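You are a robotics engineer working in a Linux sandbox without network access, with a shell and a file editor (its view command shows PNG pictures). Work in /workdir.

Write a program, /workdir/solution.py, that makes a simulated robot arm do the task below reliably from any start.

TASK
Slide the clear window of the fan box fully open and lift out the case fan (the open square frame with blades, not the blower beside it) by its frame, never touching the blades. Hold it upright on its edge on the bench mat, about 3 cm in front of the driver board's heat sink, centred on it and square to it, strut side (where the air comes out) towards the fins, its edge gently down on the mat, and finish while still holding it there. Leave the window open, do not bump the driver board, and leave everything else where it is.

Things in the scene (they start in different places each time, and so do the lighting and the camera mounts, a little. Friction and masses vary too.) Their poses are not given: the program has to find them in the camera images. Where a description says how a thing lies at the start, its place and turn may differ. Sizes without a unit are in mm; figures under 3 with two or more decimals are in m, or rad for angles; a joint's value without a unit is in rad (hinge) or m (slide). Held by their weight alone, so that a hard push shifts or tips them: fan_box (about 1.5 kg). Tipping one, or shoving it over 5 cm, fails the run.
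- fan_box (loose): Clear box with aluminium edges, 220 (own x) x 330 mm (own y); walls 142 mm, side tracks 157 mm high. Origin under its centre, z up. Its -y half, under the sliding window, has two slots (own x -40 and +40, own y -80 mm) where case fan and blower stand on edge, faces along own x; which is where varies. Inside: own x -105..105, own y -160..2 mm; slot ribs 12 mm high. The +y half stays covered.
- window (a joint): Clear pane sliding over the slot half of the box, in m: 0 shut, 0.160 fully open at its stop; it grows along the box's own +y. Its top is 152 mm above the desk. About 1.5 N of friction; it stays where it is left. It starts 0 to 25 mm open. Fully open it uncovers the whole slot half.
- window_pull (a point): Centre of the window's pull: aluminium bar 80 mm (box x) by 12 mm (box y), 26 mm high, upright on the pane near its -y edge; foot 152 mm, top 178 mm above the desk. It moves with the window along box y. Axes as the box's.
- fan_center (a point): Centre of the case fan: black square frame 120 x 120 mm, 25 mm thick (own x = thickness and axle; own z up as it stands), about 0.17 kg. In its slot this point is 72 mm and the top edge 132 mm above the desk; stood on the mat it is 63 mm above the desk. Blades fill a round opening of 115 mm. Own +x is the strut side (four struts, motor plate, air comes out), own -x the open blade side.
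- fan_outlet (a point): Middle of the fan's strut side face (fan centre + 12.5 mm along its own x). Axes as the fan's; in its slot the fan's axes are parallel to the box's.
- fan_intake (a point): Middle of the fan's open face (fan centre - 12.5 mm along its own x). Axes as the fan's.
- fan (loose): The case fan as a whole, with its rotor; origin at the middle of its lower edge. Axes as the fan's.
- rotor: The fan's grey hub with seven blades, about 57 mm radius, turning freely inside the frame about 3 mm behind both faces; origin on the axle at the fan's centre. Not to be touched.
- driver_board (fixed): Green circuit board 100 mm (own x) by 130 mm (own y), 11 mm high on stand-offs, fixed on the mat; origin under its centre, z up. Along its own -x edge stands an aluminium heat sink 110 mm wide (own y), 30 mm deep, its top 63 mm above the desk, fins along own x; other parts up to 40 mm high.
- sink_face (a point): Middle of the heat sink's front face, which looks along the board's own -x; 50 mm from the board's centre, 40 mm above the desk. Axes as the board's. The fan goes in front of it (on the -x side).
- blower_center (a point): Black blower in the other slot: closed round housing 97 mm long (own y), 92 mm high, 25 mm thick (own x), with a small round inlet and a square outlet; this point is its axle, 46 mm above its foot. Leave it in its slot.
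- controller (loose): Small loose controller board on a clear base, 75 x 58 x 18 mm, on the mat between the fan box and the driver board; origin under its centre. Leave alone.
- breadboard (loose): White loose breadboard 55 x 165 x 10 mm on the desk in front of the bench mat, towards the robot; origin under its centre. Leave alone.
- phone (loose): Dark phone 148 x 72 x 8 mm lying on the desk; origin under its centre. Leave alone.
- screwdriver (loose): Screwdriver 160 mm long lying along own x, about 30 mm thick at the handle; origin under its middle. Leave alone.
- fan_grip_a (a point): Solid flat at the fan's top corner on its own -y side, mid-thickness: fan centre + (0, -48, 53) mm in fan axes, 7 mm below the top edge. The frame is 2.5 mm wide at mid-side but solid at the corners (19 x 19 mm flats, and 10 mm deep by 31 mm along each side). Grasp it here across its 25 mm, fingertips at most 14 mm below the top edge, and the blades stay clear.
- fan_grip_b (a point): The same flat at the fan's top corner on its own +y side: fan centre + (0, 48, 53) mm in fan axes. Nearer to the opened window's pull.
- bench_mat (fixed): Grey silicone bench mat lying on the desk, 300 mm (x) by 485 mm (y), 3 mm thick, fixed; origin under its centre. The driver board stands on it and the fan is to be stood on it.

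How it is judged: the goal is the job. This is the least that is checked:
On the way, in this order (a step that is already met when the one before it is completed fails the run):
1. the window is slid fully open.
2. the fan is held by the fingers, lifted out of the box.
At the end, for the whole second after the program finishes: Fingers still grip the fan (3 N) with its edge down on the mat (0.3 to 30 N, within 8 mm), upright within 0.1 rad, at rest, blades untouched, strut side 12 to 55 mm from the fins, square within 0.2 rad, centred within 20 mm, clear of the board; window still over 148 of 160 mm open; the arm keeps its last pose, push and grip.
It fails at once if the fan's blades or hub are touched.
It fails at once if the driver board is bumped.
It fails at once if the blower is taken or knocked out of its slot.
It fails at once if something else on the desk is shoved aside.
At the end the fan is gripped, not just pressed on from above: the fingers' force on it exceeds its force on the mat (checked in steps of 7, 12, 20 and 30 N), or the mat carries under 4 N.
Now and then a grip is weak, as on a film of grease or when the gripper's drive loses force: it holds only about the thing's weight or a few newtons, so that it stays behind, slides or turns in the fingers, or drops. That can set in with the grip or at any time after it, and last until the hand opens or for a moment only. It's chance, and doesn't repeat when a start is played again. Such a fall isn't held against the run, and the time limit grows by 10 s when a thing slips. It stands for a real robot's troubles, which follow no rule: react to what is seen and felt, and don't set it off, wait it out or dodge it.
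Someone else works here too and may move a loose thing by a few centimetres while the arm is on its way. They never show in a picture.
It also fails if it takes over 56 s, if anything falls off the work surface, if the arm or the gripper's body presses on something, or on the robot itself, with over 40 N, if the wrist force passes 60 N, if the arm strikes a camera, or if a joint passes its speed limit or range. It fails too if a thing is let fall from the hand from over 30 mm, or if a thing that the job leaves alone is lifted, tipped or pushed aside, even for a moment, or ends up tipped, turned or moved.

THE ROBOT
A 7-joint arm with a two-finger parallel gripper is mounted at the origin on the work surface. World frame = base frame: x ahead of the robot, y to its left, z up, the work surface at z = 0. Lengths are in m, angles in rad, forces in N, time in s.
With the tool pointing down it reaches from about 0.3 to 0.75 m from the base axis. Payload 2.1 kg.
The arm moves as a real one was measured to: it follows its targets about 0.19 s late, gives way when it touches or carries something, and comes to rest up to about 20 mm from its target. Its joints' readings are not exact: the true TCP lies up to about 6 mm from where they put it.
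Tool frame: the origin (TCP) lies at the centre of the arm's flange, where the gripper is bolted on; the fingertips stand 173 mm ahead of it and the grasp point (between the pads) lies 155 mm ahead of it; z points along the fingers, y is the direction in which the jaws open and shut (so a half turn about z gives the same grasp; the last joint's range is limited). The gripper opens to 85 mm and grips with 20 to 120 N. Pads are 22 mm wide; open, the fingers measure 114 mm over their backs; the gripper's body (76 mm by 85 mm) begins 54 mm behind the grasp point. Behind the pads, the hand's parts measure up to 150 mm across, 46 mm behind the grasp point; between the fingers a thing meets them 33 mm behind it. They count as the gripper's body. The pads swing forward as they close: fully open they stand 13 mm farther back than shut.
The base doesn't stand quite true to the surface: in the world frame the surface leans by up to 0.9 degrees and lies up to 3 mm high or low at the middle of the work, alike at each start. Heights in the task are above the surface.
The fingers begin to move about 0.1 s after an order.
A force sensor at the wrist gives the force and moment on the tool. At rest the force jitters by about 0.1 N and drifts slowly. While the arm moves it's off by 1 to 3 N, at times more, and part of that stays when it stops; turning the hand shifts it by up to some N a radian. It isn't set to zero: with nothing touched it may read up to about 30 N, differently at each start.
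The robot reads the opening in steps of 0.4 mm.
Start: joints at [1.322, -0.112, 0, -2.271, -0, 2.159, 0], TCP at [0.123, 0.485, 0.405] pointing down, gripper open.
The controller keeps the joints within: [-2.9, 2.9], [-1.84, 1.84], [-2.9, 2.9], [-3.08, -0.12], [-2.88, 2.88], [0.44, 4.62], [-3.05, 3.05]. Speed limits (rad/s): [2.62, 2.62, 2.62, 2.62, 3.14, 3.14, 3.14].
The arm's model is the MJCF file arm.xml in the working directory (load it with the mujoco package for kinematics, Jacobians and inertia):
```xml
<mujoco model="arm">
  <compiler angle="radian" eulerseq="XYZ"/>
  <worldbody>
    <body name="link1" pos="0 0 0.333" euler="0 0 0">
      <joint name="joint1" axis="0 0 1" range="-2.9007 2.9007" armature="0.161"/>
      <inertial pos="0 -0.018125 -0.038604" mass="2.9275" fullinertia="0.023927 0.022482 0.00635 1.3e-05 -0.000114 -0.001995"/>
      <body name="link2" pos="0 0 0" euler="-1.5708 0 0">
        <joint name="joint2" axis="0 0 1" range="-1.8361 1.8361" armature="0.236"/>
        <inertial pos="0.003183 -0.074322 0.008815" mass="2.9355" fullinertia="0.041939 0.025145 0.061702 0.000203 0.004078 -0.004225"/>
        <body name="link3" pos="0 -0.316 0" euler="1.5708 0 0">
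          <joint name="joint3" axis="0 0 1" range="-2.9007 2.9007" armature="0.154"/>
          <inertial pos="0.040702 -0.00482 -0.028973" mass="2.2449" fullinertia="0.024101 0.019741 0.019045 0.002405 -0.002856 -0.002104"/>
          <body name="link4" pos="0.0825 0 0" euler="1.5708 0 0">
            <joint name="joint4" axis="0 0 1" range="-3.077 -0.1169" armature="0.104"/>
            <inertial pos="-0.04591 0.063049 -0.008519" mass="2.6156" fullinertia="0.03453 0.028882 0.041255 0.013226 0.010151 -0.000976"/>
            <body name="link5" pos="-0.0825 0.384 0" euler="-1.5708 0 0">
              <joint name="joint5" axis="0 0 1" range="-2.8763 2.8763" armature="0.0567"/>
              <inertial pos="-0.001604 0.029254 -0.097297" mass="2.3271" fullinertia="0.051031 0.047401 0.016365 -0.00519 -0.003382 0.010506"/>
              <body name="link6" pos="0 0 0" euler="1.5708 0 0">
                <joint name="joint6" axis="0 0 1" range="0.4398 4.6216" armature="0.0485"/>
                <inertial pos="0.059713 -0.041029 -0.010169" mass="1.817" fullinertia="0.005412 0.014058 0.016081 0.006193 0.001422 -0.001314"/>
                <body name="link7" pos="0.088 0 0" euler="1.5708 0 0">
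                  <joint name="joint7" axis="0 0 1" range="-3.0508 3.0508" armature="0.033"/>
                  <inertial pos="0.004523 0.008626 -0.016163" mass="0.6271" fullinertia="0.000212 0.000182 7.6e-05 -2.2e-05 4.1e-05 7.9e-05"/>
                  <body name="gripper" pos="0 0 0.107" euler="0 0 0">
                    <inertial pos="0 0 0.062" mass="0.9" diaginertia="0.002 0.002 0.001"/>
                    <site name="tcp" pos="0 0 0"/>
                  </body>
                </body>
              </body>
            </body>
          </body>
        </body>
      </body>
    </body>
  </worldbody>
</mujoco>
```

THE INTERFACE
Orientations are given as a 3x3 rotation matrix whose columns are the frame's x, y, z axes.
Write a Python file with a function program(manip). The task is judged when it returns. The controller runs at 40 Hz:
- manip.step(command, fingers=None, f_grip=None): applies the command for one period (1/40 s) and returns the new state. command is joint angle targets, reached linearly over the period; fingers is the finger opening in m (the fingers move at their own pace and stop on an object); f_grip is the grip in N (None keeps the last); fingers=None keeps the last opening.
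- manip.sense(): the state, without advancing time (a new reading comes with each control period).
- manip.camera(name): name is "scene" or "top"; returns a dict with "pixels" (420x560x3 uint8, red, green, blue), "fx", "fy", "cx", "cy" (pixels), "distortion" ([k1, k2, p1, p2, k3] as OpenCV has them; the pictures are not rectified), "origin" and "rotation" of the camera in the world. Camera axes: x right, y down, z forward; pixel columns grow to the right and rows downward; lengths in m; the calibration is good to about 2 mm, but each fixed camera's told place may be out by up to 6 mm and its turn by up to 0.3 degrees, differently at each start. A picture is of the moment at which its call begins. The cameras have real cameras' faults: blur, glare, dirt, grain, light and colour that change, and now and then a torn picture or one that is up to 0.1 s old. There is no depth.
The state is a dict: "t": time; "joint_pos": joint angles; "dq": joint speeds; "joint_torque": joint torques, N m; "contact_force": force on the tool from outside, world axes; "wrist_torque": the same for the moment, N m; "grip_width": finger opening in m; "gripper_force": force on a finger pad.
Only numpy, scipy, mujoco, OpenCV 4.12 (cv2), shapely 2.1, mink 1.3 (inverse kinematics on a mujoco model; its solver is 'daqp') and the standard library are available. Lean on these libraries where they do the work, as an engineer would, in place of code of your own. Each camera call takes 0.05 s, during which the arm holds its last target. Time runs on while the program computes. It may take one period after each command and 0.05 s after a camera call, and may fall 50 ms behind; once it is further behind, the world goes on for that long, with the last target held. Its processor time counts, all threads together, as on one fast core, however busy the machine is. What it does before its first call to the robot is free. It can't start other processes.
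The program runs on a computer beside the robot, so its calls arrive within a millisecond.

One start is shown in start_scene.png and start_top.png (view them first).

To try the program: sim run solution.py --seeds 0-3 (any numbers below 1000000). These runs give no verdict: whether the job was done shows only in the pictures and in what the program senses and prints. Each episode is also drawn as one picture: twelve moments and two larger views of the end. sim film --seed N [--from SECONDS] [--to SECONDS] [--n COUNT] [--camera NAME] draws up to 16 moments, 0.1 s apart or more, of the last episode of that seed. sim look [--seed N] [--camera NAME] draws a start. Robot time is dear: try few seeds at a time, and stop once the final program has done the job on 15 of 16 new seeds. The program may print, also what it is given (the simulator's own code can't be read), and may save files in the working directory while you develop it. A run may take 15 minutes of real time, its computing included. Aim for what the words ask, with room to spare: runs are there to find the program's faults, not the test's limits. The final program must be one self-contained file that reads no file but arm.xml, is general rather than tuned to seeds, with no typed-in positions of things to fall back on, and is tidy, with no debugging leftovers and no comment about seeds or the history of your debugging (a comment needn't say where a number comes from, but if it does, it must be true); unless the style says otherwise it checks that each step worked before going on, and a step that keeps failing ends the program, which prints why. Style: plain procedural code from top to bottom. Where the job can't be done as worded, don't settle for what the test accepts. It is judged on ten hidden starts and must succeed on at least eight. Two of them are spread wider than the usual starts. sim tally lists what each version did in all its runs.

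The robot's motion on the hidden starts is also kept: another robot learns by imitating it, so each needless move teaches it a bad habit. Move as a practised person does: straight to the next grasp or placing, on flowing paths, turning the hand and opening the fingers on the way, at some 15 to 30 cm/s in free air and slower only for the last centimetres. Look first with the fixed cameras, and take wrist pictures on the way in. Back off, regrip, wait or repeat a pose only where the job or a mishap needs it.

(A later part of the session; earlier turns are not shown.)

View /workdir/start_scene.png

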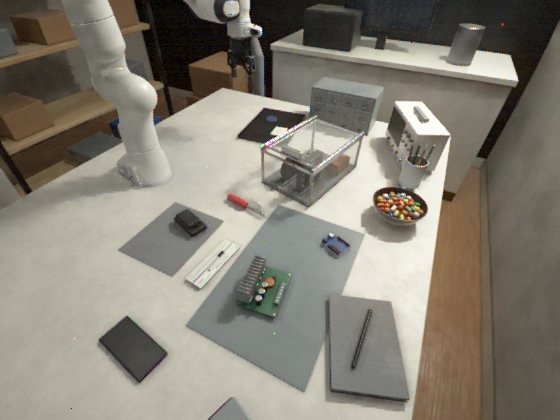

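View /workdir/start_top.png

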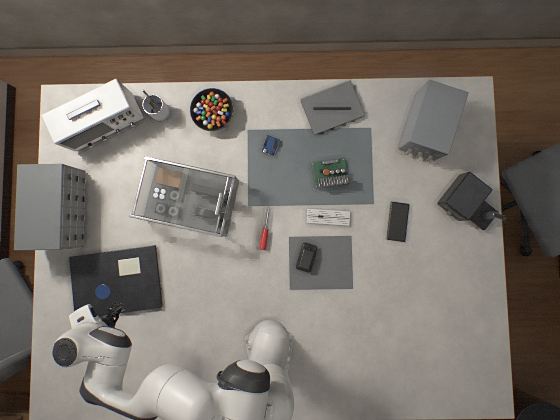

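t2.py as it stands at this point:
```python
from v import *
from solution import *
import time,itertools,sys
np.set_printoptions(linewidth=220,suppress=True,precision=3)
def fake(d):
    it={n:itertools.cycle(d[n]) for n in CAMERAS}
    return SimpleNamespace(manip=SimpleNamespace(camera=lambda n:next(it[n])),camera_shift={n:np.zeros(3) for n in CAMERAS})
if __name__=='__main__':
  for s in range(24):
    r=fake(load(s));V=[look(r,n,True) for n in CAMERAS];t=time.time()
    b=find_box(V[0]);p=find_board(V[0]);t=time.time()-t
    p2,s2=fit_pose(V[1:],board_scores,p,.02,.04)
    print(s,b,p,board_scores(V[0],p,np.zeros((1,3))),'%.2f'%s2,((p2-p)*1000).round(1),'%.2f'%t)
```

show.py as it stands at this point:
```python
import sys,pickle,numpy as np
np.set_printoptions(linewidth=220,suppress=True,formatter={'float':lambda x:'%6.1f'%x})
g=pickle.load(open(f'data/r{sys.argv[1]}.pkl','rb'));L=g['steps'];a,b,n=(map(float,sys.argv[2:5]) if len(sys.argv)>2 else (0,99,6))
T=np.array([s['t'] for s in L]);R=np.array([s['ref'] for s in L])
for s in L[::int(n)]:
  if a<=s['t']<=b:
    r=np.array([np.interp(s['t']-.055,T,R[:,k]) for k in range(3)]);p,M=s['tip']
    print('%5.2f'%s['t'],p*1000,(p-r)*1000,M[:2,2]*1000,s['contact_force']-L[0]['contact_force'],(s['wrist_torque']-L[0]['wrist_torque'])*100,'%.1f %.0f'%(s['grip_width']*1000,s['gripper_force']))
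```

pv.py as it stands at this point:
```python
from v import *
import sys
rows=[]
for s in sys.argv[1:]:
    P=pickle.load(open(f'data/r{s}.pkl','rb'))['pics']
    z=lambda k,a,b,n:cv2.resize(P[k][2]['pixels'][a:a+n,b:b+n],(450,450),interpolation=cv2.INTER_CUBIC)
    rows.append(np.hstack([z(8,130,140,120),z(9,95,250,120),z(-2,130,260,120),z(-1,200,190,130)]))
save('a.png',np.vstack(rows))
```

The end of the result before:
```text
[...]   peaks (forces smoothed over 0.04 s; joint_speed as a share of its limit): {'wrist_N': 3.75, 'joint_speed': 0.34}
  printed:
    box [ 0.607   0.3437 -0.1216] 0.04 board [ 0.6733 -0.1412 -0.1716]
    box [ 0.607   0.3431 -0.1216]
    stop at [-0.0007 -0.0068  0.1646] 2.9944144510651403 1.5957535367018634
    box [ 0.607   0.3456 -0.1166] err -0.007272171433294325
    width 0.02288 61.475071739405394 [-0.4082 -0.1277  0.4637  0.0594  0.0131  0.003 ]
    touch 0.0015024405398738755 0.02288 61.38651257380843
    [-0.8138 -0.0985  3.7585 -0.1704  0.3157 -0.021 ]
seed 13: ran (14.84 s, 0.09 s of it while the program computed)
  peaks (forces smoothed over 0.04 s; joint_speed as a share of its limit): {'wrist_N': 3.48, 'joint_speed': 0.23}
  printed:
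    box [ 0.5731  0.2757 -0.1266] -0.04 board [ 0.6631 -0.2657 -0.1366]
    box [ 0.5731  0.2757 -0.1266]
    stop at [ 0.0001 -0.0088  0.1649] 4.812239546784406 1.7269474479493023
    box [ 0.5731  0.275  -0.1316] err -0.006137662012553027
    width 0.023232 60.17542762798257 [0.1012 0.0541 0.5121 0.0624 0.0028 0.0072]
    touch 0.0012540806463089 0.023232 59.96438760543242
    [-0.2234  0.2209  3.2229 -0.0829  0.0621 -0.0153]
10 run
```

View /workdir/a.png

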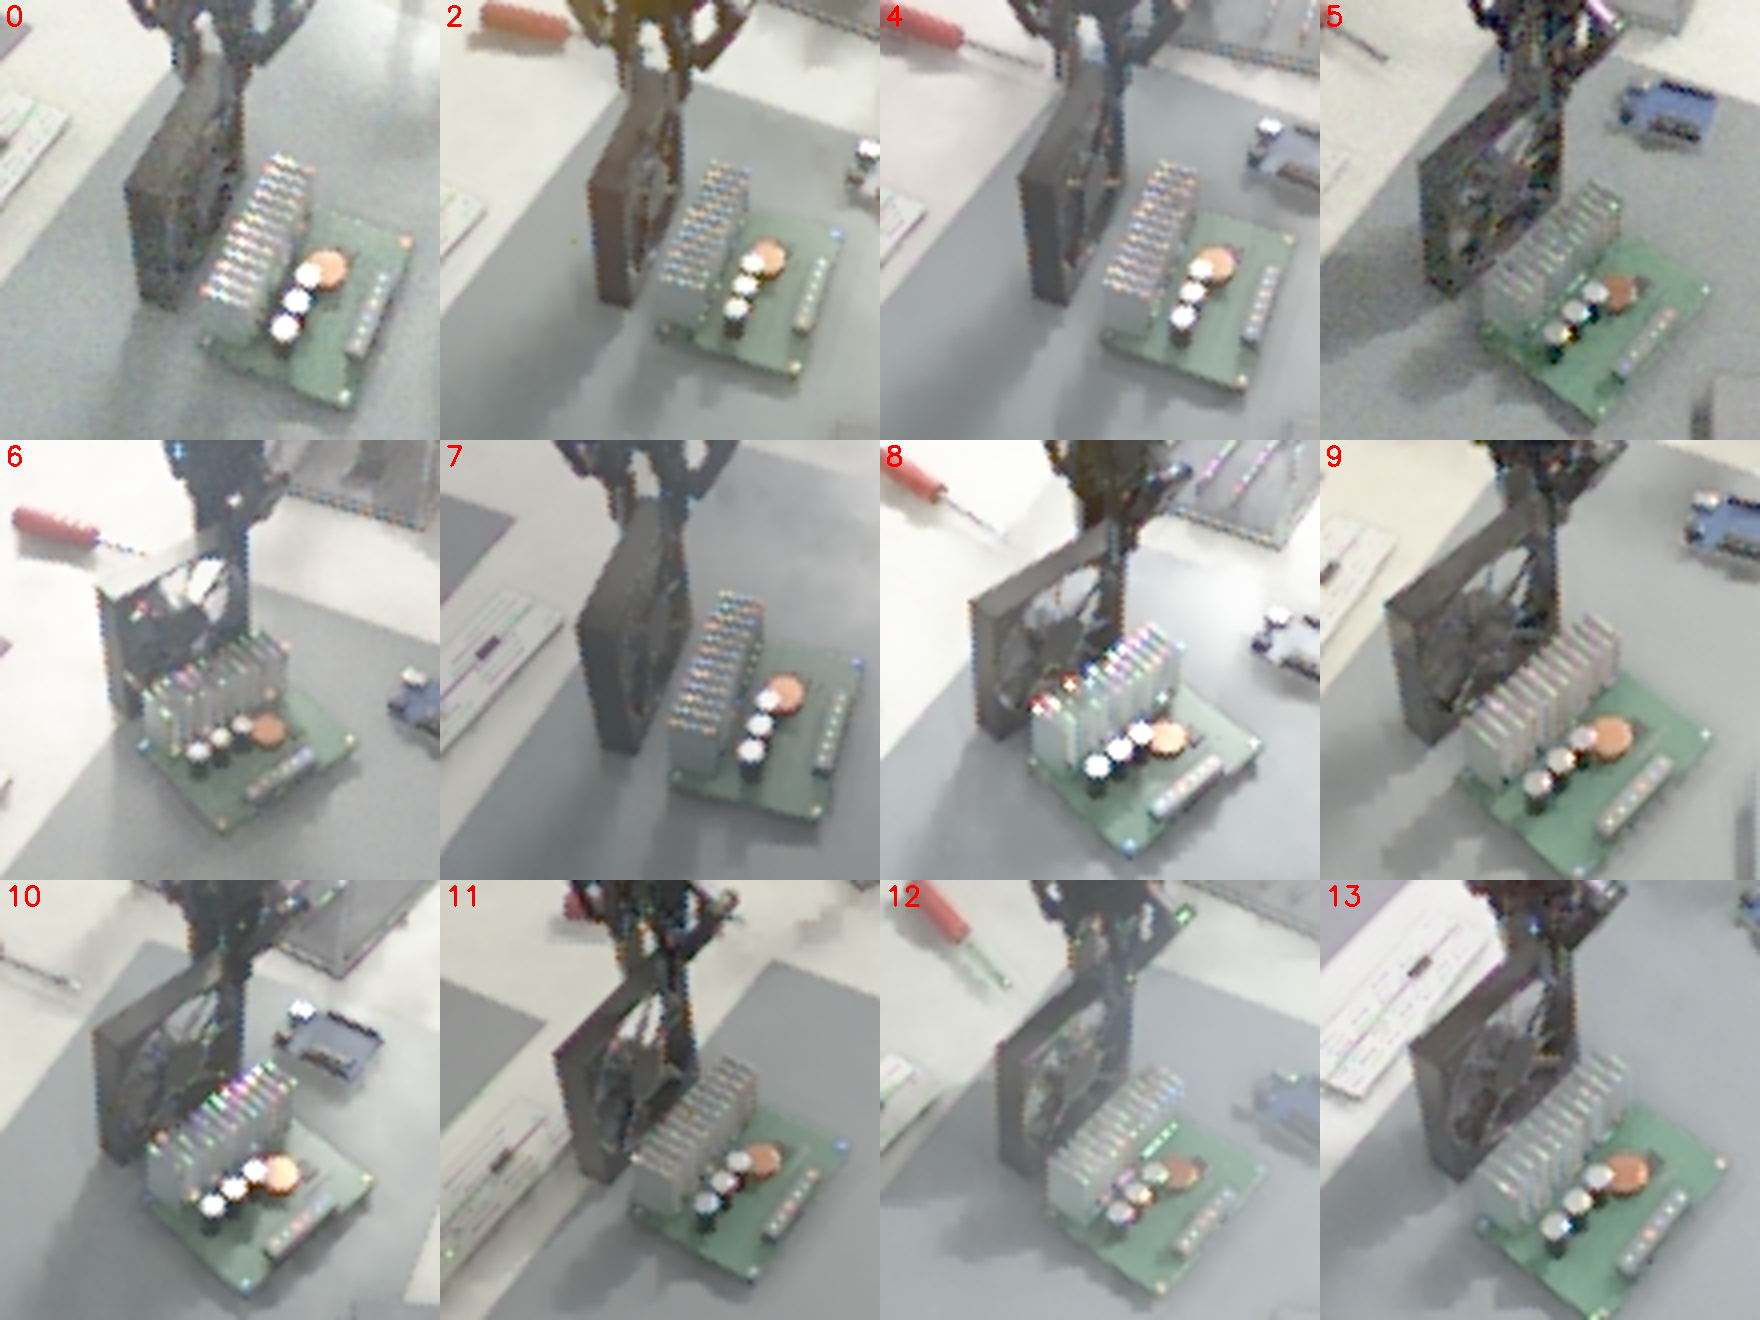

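```bash
cd /workdir; sed -i 's/box_scores/edge_scores/g' t2.py; cat > t5.py <<'E'
from t2 import *
from scipy.optimize import minimize
def endviews(g):
    r=fake({n:[p[2] for p in g['pics'][-6:] if p[1]==n] for n in CAMERAS});return [look(r,n,True) for n in CAMERAS]
def startviews(g):
    r=fake({n:[p[2] for p in g['pics'][:6] if p[1]==n] for n in CAMERAS});return [look(r,n,True) for n in CAMERAS]
if __name__=='__main__':
  A=[];R=[]
  for s in sys.argv[1:]:
    g=pickle.load(open(f'data/r{s}.pkl','rb'));V=endviews(g);V0=startviews(g);b=find_box(V[0]);b0=find_box(V0[0])
    A.append(sample(V[0]['rgb'],project(V[0],to_world(b,grid(np.arange(.12,-.12,-.0005),np.arange(.2,-.2,-.0005),.178)))))
    p=find_board(V0[0]);p2=fit_pose(V0[1:],board_scores,p,.02,0)[0];tip,M=g['steps'][-1]['tip'];h=np.r_[tip[:2],np.arctan2(M[1,1],M[0,1])]
    f,sc=fit_pose(V[1:],lambda v,p,o:fan_scores(v,p,o,FAN_CORNERS+(0,0,.003)),shifted(h,0,-.049),.025,.08)
    prof=A[-1][180:300].mean((0,2));y=.2-.0005*np.arange(len(prof));k=(y>.004)&(y<.03);w=np.clip(prof[k]-np.percentile(prof[k],50),0,None)
    F=np.array([x['contact_force'][2] for x in g['steps']])
    R.append(np.r_[to_own(f,tip)[:2]*1000,-(to_own(p2,[*f[:2],0])[0]+.0625)*1000,to_own(p2,[*f[:2],0])[1]*1000,f[2]-p[2],sc,(b-b0)[:2]*1000,y[k]@w/w.sum()*1000,F[-40:].min()-F[-41],F[-40:].max()-F[-41]]);print(s,R[-1].round(2))
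  print('gripx gripy gap centre yaw score boxmove pull dF');print(np.mean(R,0).round(2),np.std(R,0).round(2))
  _,I=pickle.load(open('e1.pkl','rb'));v=look(fake(I[-1]),'top');b=find_box(v)
  B=[sample(v['rgb'],project(v,to_world(b,grid(np.arange(.12,-.12,-.0005),np.arange(.2,-.2,-.0005),z)))) for z in(.178,.132)]
  save('a.png',np.vstack([np.mean(A,0)]+B).astype(np.uint8))
E
python t5.py $(seq 4 13)
```

View /workdir/a.png

```text
4 [ 4.57 32.61 33.77 14.16  0.02  0.8  -0.38 -0.38 13.14 -0.07  0.2 ]
5 [ 4.33 44.99 31.85  5.11  0.04  0.85 -1.73  0.73  9.   -0.17  0.1 ]
6 [-8.93 45.28 17.22  1.07  0.04  0.68  1.25 -0.62 10.53  0.03  0.25]
7 [-0.02 33.79 27.91 12.81 -0.    0.84  0.62  0.   12.37 -0.19  0.06]
8 [ 0.27 48.31 29.55  0.96  0.06  0.72  0.38  0.25 13.65 -0.12  0.06]
9 [ 8.97 48.07 30.09  1.62  0.04  0.89 -0.66 -1.7  14.58  0.01  0.32]
10 [ 6.36 36.5  34.33 11.52  0.05  0.85 -0.62  0.63 12.48  0.03  0.24]
11 [ 2.98 35.26 32.81 14.07  0.02  0.89  0.   -1.25 14.13 -0.09  0.15]
12 [-3.09 37.75 27.95 15.67 -0.01  0.86  0.62  0.    9.19 -0.17  0.07]
13 [ 3.55 35.77 28.27 14.69 -0.01  0.9   0.62  1.25 12.22 -0.33 -0.04]
gripx gripy gap centre yaw score boxmove pull dF
[ 1.9  39.83 29.38  9.17  0.02  0.83  0.01 -0.11 12.13 -0.11  0.14] [4.85 5.81 4.64 5.89 0.02 0.07 0.83 0.86 1.86 0.11 0.1 ]
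```

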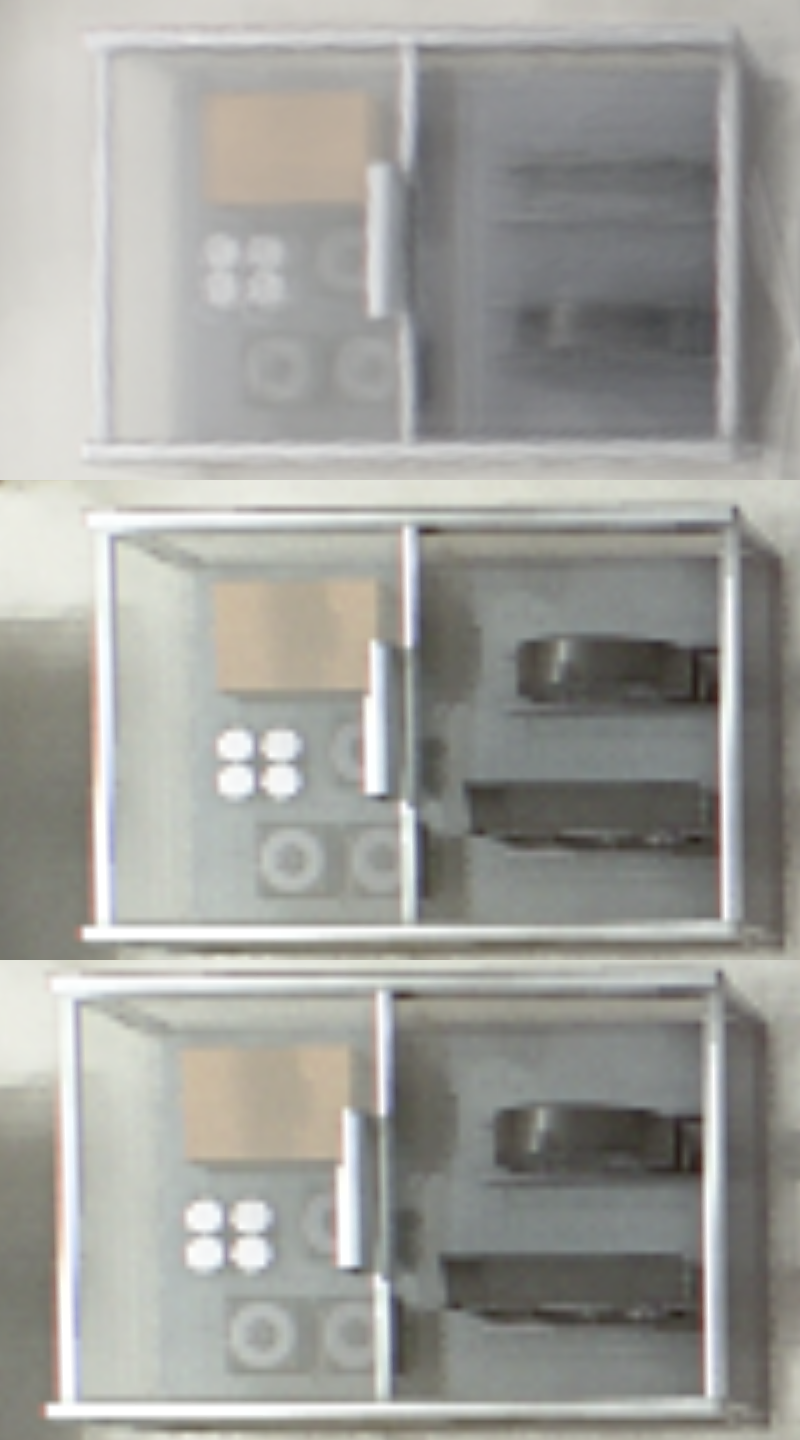

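```bash
cd /workdir; cat > t6.py <<'E'
from t2 import *
np.set_printoptions(formatter={'float':lambda x:'%3.0f'%x})
r=SimpleNamespace(model=mujoco.MjModel.from_xml_path('arm.xml'));r.data=mujoco.MjData(r.model)
O=[]
for s in sys.argv[1:]:
    L=pickle.load(open(f'data/r{s}.pkl','rb'))['steps'];i=[l['f'] for l in L].index(0.0)
    W=np.array([np.r_[l['contact_force'],l['wrist_torque']] for l in L]);W=W-W[i-2:i+4].mean(0);V=[];M=[];Z=[]
    for l,w in zip(L,W):
        p,R,Jt,Jf=fingertips(r,l['joint_pos']);V.append((Jf@l['dq'])[:3]@R[:,0]);M.append(w[3:]@R[:,1]);Z.append(p[2])
    V,M,Z=map(np.array,(V,M,Z));n=6;k=np.arange(i+18,i+190,4)
    m=np.array([M[j-n+1:j+1].mean()+.19*(V[j]-V[j-n])/(n*.025) for j in k]);f=np.array([W[j-n+1:j+1,2].mean() for j in k])
    if not O:print('z ',(Z[k]-Z[i])*1000)
    print('%2s'%s,m*100);O.append(f)
for f in O:print('  ',-f*10)
E
python t6.py $(seq 4 13); python show.py 9 6.3 8 2
```

```text
z  [  0   0   0   2   6  13  22  36  58  82 104 125 146 162 167 164 162 161 159 156 154 152 150 148 145 143 140 132 117 101  86  72  57  42  27  14   5   3   2  -0  -4  -6  -8]
 4 [ 13  16  12   3   8   8   7   7   7   8   7   7   7   9   8   5   5   7   8   7   7   7   8   7   7   7   5   5   6   9   6   6   7   7   7   5   8   6   7   7   7   7   6]
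 5 [  2   0   1   2   9   8   8   8   8   7   7   7   7   8   7   5   5   7   6   5   5   5   5   5   5   6   5   5   3   5   5   4   2   3   4   3   2   4   3   3   3   3   4]
 6 [  9   6   4   1   7   7   7   7   7   7   6   7   7   8   6   4   5   8   6   5   4   6   4   5   4   5   5   4   3   4   6   3   3   4   4   4   3   5   4   4   4   4   5]
 7 [  3   3   1   2   6   5   5   4   4   4   4   4   4   5   5   2   2   5   5   4   3   4   3   3   3   3   3   3   3   3   2   2   4   5   3   2   3   4   3   3   3   3   3]
 8 [  1   2  -1   1   8   9   9   9   8   9   8   9   9   9   9   5   8  10  11  10  10  12  11  12  12  11  10  11  14  12  10  11  12  11  11  12  11  12  11  12  12  11  13]
 9 [ 10  12  10  -2   1  11  12  10  11  11  10  11  10  12  12   9   9  10  11   9   9  10   9  10   9   9   9   8   8   6   4   7  10   7   5   6   7   6   6   7   7   7   7]
10 [ -2  -0  -3   0   6   7   6   6   6   6   6   6   6   7   7   4   4   5   6   4   3   4   2   2   0  -1   0   1  -0  -2  -0  -0  -1  -1  -1  -0  -2  -1  -1  -1  -1  -4 -13]
11 [ 11  11   7  -1   6   7   6   6   6   6   6   6   6   6   6   1   4   5   4   5   3   5   3   4   4   3   3   3   3   2   1   1   2   4   4   1   2   3   3   2   3   3   2]
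12 [  4   4   5   4   7   8   7   7   7   8   6   7   7   7   6   3   6   5   8   6   6   8   6   8   6   7   6   5   4   3   5   8   6   4   5   6   6   6   6   6   6   7   6]
13 [  1   1  -1   1   7   6   7   7   6   7   6   7   7   8   7   3   4   7   6   5   5   6   6   6   5   5   5   5   5   5   6   4   5   7   6   5   3   5   5   5   5   5   6]
   [-10 -11  -5  17  28  23  24  34  32  18  16  21  25  10  -1  10  23  16   8  15  16  16  14  11  11  14  10   8   5  20  27  23  21  20  26  25  29  23  17  16  19  21  20]
   [ -9  -9  -5  15  22  19  23  31  30  19  14  19  17   8  -1   8  18  15  10  10  10  13  13  18  19  12   9  10   6   3   2  14  20  12  14  15  18  23  25  20  11  14  18]
   [-11 -10  -7  11  20  20  20  25  22  13  15  14  18   1  -6   2  13  10   8  10  12   8  10  16  16  15  15  11   2   6  10  11  10  14  16  12  16  26  24  13   7  11  14]
   [ -4  -6  -2  16  22  18  22  30  24   8  11  16  21  10  -5   3  19  16  12  13  22  23  21  18  16  15  16  17  13  18  17   8   5   9  13   5   6   9  14  18  26  25  17]
   [ -7 -14  -6  13  23  22  23  30  26  19  21  23  17   7   3  12  19  16  17  13  26  16  14  11  15  15   8   6  11  19  20  18  14  16  23  27  31  23  15  16  19  19  12]
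   [ -9  -7   1  15  21  24  32  37  33  22  17  22  23   3   1  11  26  29  26  21  24  26  26  22  20  18  14  17  19  14  10  11  19  24  25  22  18  17  22  26  31  21  14]
   [ -7  -9  -5  13  21  17  17  27  27  16   8  10  11   3  -8   3  28  26  13  13  17  19  19  17  14   6   1  10  20  18  10  12  18  21  27  25  18  12  16  17  15  10 -11]
   [-12 -12  -7  13  23  22  24  29  26  10   4  16  15   5  -4   4  16  19   8   9  10   7  13  12  10  17  19  21  18  20  10   3  -0   1  16  17  12  13  13  14  22  27  18]
   [-10 -18  -9  16  26  24  26  34  37  28  25  26  22  10   4  16  28  25  18  25  29  24  26  20  21  21  25  21  15  13  12  23  24  21  19  19  24  24  29  31  24  20  21]
   [-12 -17 -10  11  18  16  16  25  25  14  12  18  16   4  -1   3  14  15  14  14  13  17  17  13  13  13   8   7  11  12  13   9  -0   1   3  15  13  15  12  15  19  22  21]
 6.33 [ 629.8  257.1  151.3] [  -1.1    1.3    0.3] [  -2.5   -1.0] [  -0.3   -0.3   -0.1] [  -5.8    6.3   -3.2] 56.0 0
 6.38 [ 630.7  257.3  147.9] [  -0.4    1.8    0.6] [  -0.2   -0.1] [   0.1   -0.0   -0.3] [   0.0    0.2   -3.5] 56.0 0
 6.43 [ 631.2  257.5  143.9] [  -0.0    2.0    0.5] [   1.9    0.8] [   0.4    0.4    0.2] [   1.8   -0.8   -3.6] 56.0 0
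 6.48 [ 630.6  257.1  139.3] [  -0.7    1.6   -0.1] [   0.5    0.2] [   0.6    0.1   -0.1] [  -0.6    1.8   -2.9] 56.0 0
 6.53 [ 629.7  256.4  134.7] [  -1.6    0.9   -0.7] [  -2.6   -1.1] [   0.2    0.9   -0.9] [  -2.3    7.1   -2.7] 56.0 0
 6.58 [ 629.9  256.1  130.8] [  -1.3    0.6   -0.9] [  -2.3   -1.0] [  -0.4    0.2   -1.0] [  -3.0    7.8   -2.6] 56.0 0
 6.63 [ 631.1  256.2  127.6] [  -0.1    0.7   -0.6] [   1.1    0.3] [   0.1    0.8   -0.6] [  -1.5    1.5   -2.6] 56.0 0
 6.68 [ 631.6  256.2  125.0] [   0.4    0.7   -0.5] [   2.2    0.8] [   0.2    0.4   -0.6] [   0.7   -1.5   -2.8] 56.0 0
 6.73 [ 630.9  255.9  122.9] [  -0.3    0.4   -0.5] [  -0.4   -0.3] [   0.0   -0.1   -0.7] [  -0.3    2.3   -3.4] 56.0 0
 6.78 [ 630.4  255.7  121.6] [  -0.8    0.2   -0.5] [  -2.1   -1.0] [  -0.3   -0.2   -1.0] [  -3.6    8.0   -2.8] 56.0 0
 6.83 [ 631.0  255.9  121.4] [  -0.3    0.4    0.0] [  -0.2   -0.3] [   0.0    0.1   -0.4] [  -0.9    2.9   -3.6] 56.0 0
 6.88 [ 631.5  256.2  121.6] [   0.3    0.7    0.5] [   1.7    0.5] [   0.2    0.1    0.5] [   1.9   -1.7   -3.0] 56.0 0
 6.93 [ 631.5  256.2  121.5] [   0.3    0.7    0.5] [   1.7    0.5] [  -0.2   -0.1   -0.3] [  -2.5    7.2   -3.2] 56.0 0
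 6.98 [ 631.5  256.1  121.5] [   0.3    0.7    0.5] [   1.7    0.5] [   0.1    0.1    0.0] [  -0.5    1.5   -3.4] 50.0 0
 7.03 [ 631.5  256.1  121.5] [   0.3    0.7    0.5] [   1.7    0.5] [  -0.2   -0.1   -0.4] [  -0.3    5.4   -2.9] 42.9 0
 7.08 [ 631.5  256.1  121.5] [   0.3    0.6    0.5] [   1.7    0.5] [   0.9   -0.1    0.2] [   0.2  -19.5   -2.0] 35.2 0
 7.13 [ 631.5  256.1  121.5] [   0.3    0.6    0.5] [   1.7    0.5] [  -0.1   -0.2   -0.3] [  -7.0    4.7   -2.9] 27.8 0
 7.18 [ 631.7  256.1  121.8] [   0.5    0.6    0.8] [   2.2    0.7] [  -0.5   -0.4    0.1] [  -7.0   25.3   -2.3] 22.9 60
 7.23 [ 631.8  256.0  121.8] [   0.5    0.6    0.8] [   2.2    0.7] [   0.1    0.4    0.7] [  10.1   -1.0   -2.9] 22.9 60
 7.28 [ 631.8  256.1  121.8] [   0.5    0.6    0.8] [   2.2    0.7] [   0.1    0.3    0.8] [  10.9    0.1   -2.9] 22.9 60
 7.33 [ 631.8  256.1  121.8] [   0.5    0.6    0.8] [   2.2    0.7] [   1.4    0.1    0.4] [   7.7  -46.9    4.3] 22.9 60
 7.38 [ 631.8  256.0  121.8] [   0.6    0.5    0.7] [   2.2    0.7] [   1.5    0.5    1.0] [  20.2  -42.4    9.0] 22.9 60
 7.43 [ 631.8  256.0  121.8] [   0.6    0.5    0.3] [   2.2    0.7] [   0.9    0.4   -0.2] [  15.5  -32.6    7.1] 23.9 33
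 7.48 [ 631.8  256.0  121.8] [   0.6    0.5   -0.4] [   2.3    0.8] [   0.9   -0.2   -0.9] [   0.3  -34.9    6.8] 23.9 29
 7.53 [ 631.9  255.9  122.0] [   0.7    0.4   -1.5] [   2.4    0.8] [   0.8   -0.2   -1.7] [  -5.7  -31.3    5.7] 23.9 28
 7.58 [ 631.9  255.7  122.7] [   0.7    0.2   -2.7] [   1.8    0.6] [   0.6   -0.3   -2.0] [  -7.2  -30.6    6.4] 23.9 27
 7.63 [ 631.9  255.5  124.3] [   0.7    0.0   -3.5] [   0.7    0.1] [   0.4    0.0   -2.1] [  -5.2  -23.6    4.7] 23.9 26
 7.68 [ 632.0  255.4  126.8] [   0.7   -0.1   -3.7] [  -0.6   -0.3] [   0.3   -0.4   -2.9] [   4.4  -23.7    4.1] 22.9 62
 7.73 [ 632.1  255.4  129.9] [   0.8   -0.1   -3.6] [  -0.7   -0.3] [   0.5   -0.1   -2.1] [   9.9  -12.9    1.0] 22.9 62
 7.78 [ 632.0  255.6  133.1] [   0.8    0.1   -3.5] [  -0.7   -0.2] [   0.2    0.1   -2.4] [   7.6  -13.9    1.6] 22.9 62
 7.83 [ 631.8  255.8  136.4] [   0.6    0.3   -3.7] [  -0.9   -0.1] [   1.1    0.4   -3.4] [  11.8  -22.0    4.2] 22.9 62
 7.88 [ 631.6  255.8  140.4] [   0.4    0.3   -4.1] [  -1.2   -0.0] [  -0.4    0.2   -3.7] [  15.4    7.2   -5.2] 22.9 62
 7.93 [ 631.1  255.7  145.5] [  -0.1    0.2   -4.6] [  -3.0   -0.6] [   0.0    0.1   -3.8] [   8.2    1.2   -2.0] 22.9 62
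 7.98 [ 630.6  255.6  152.6] [  -0.6    0.1   -4.7] [  -4.6   -1.1] [  -0.1    0.2   -4.2] [   8.9    6.0   -3.3] 22.9 62
```

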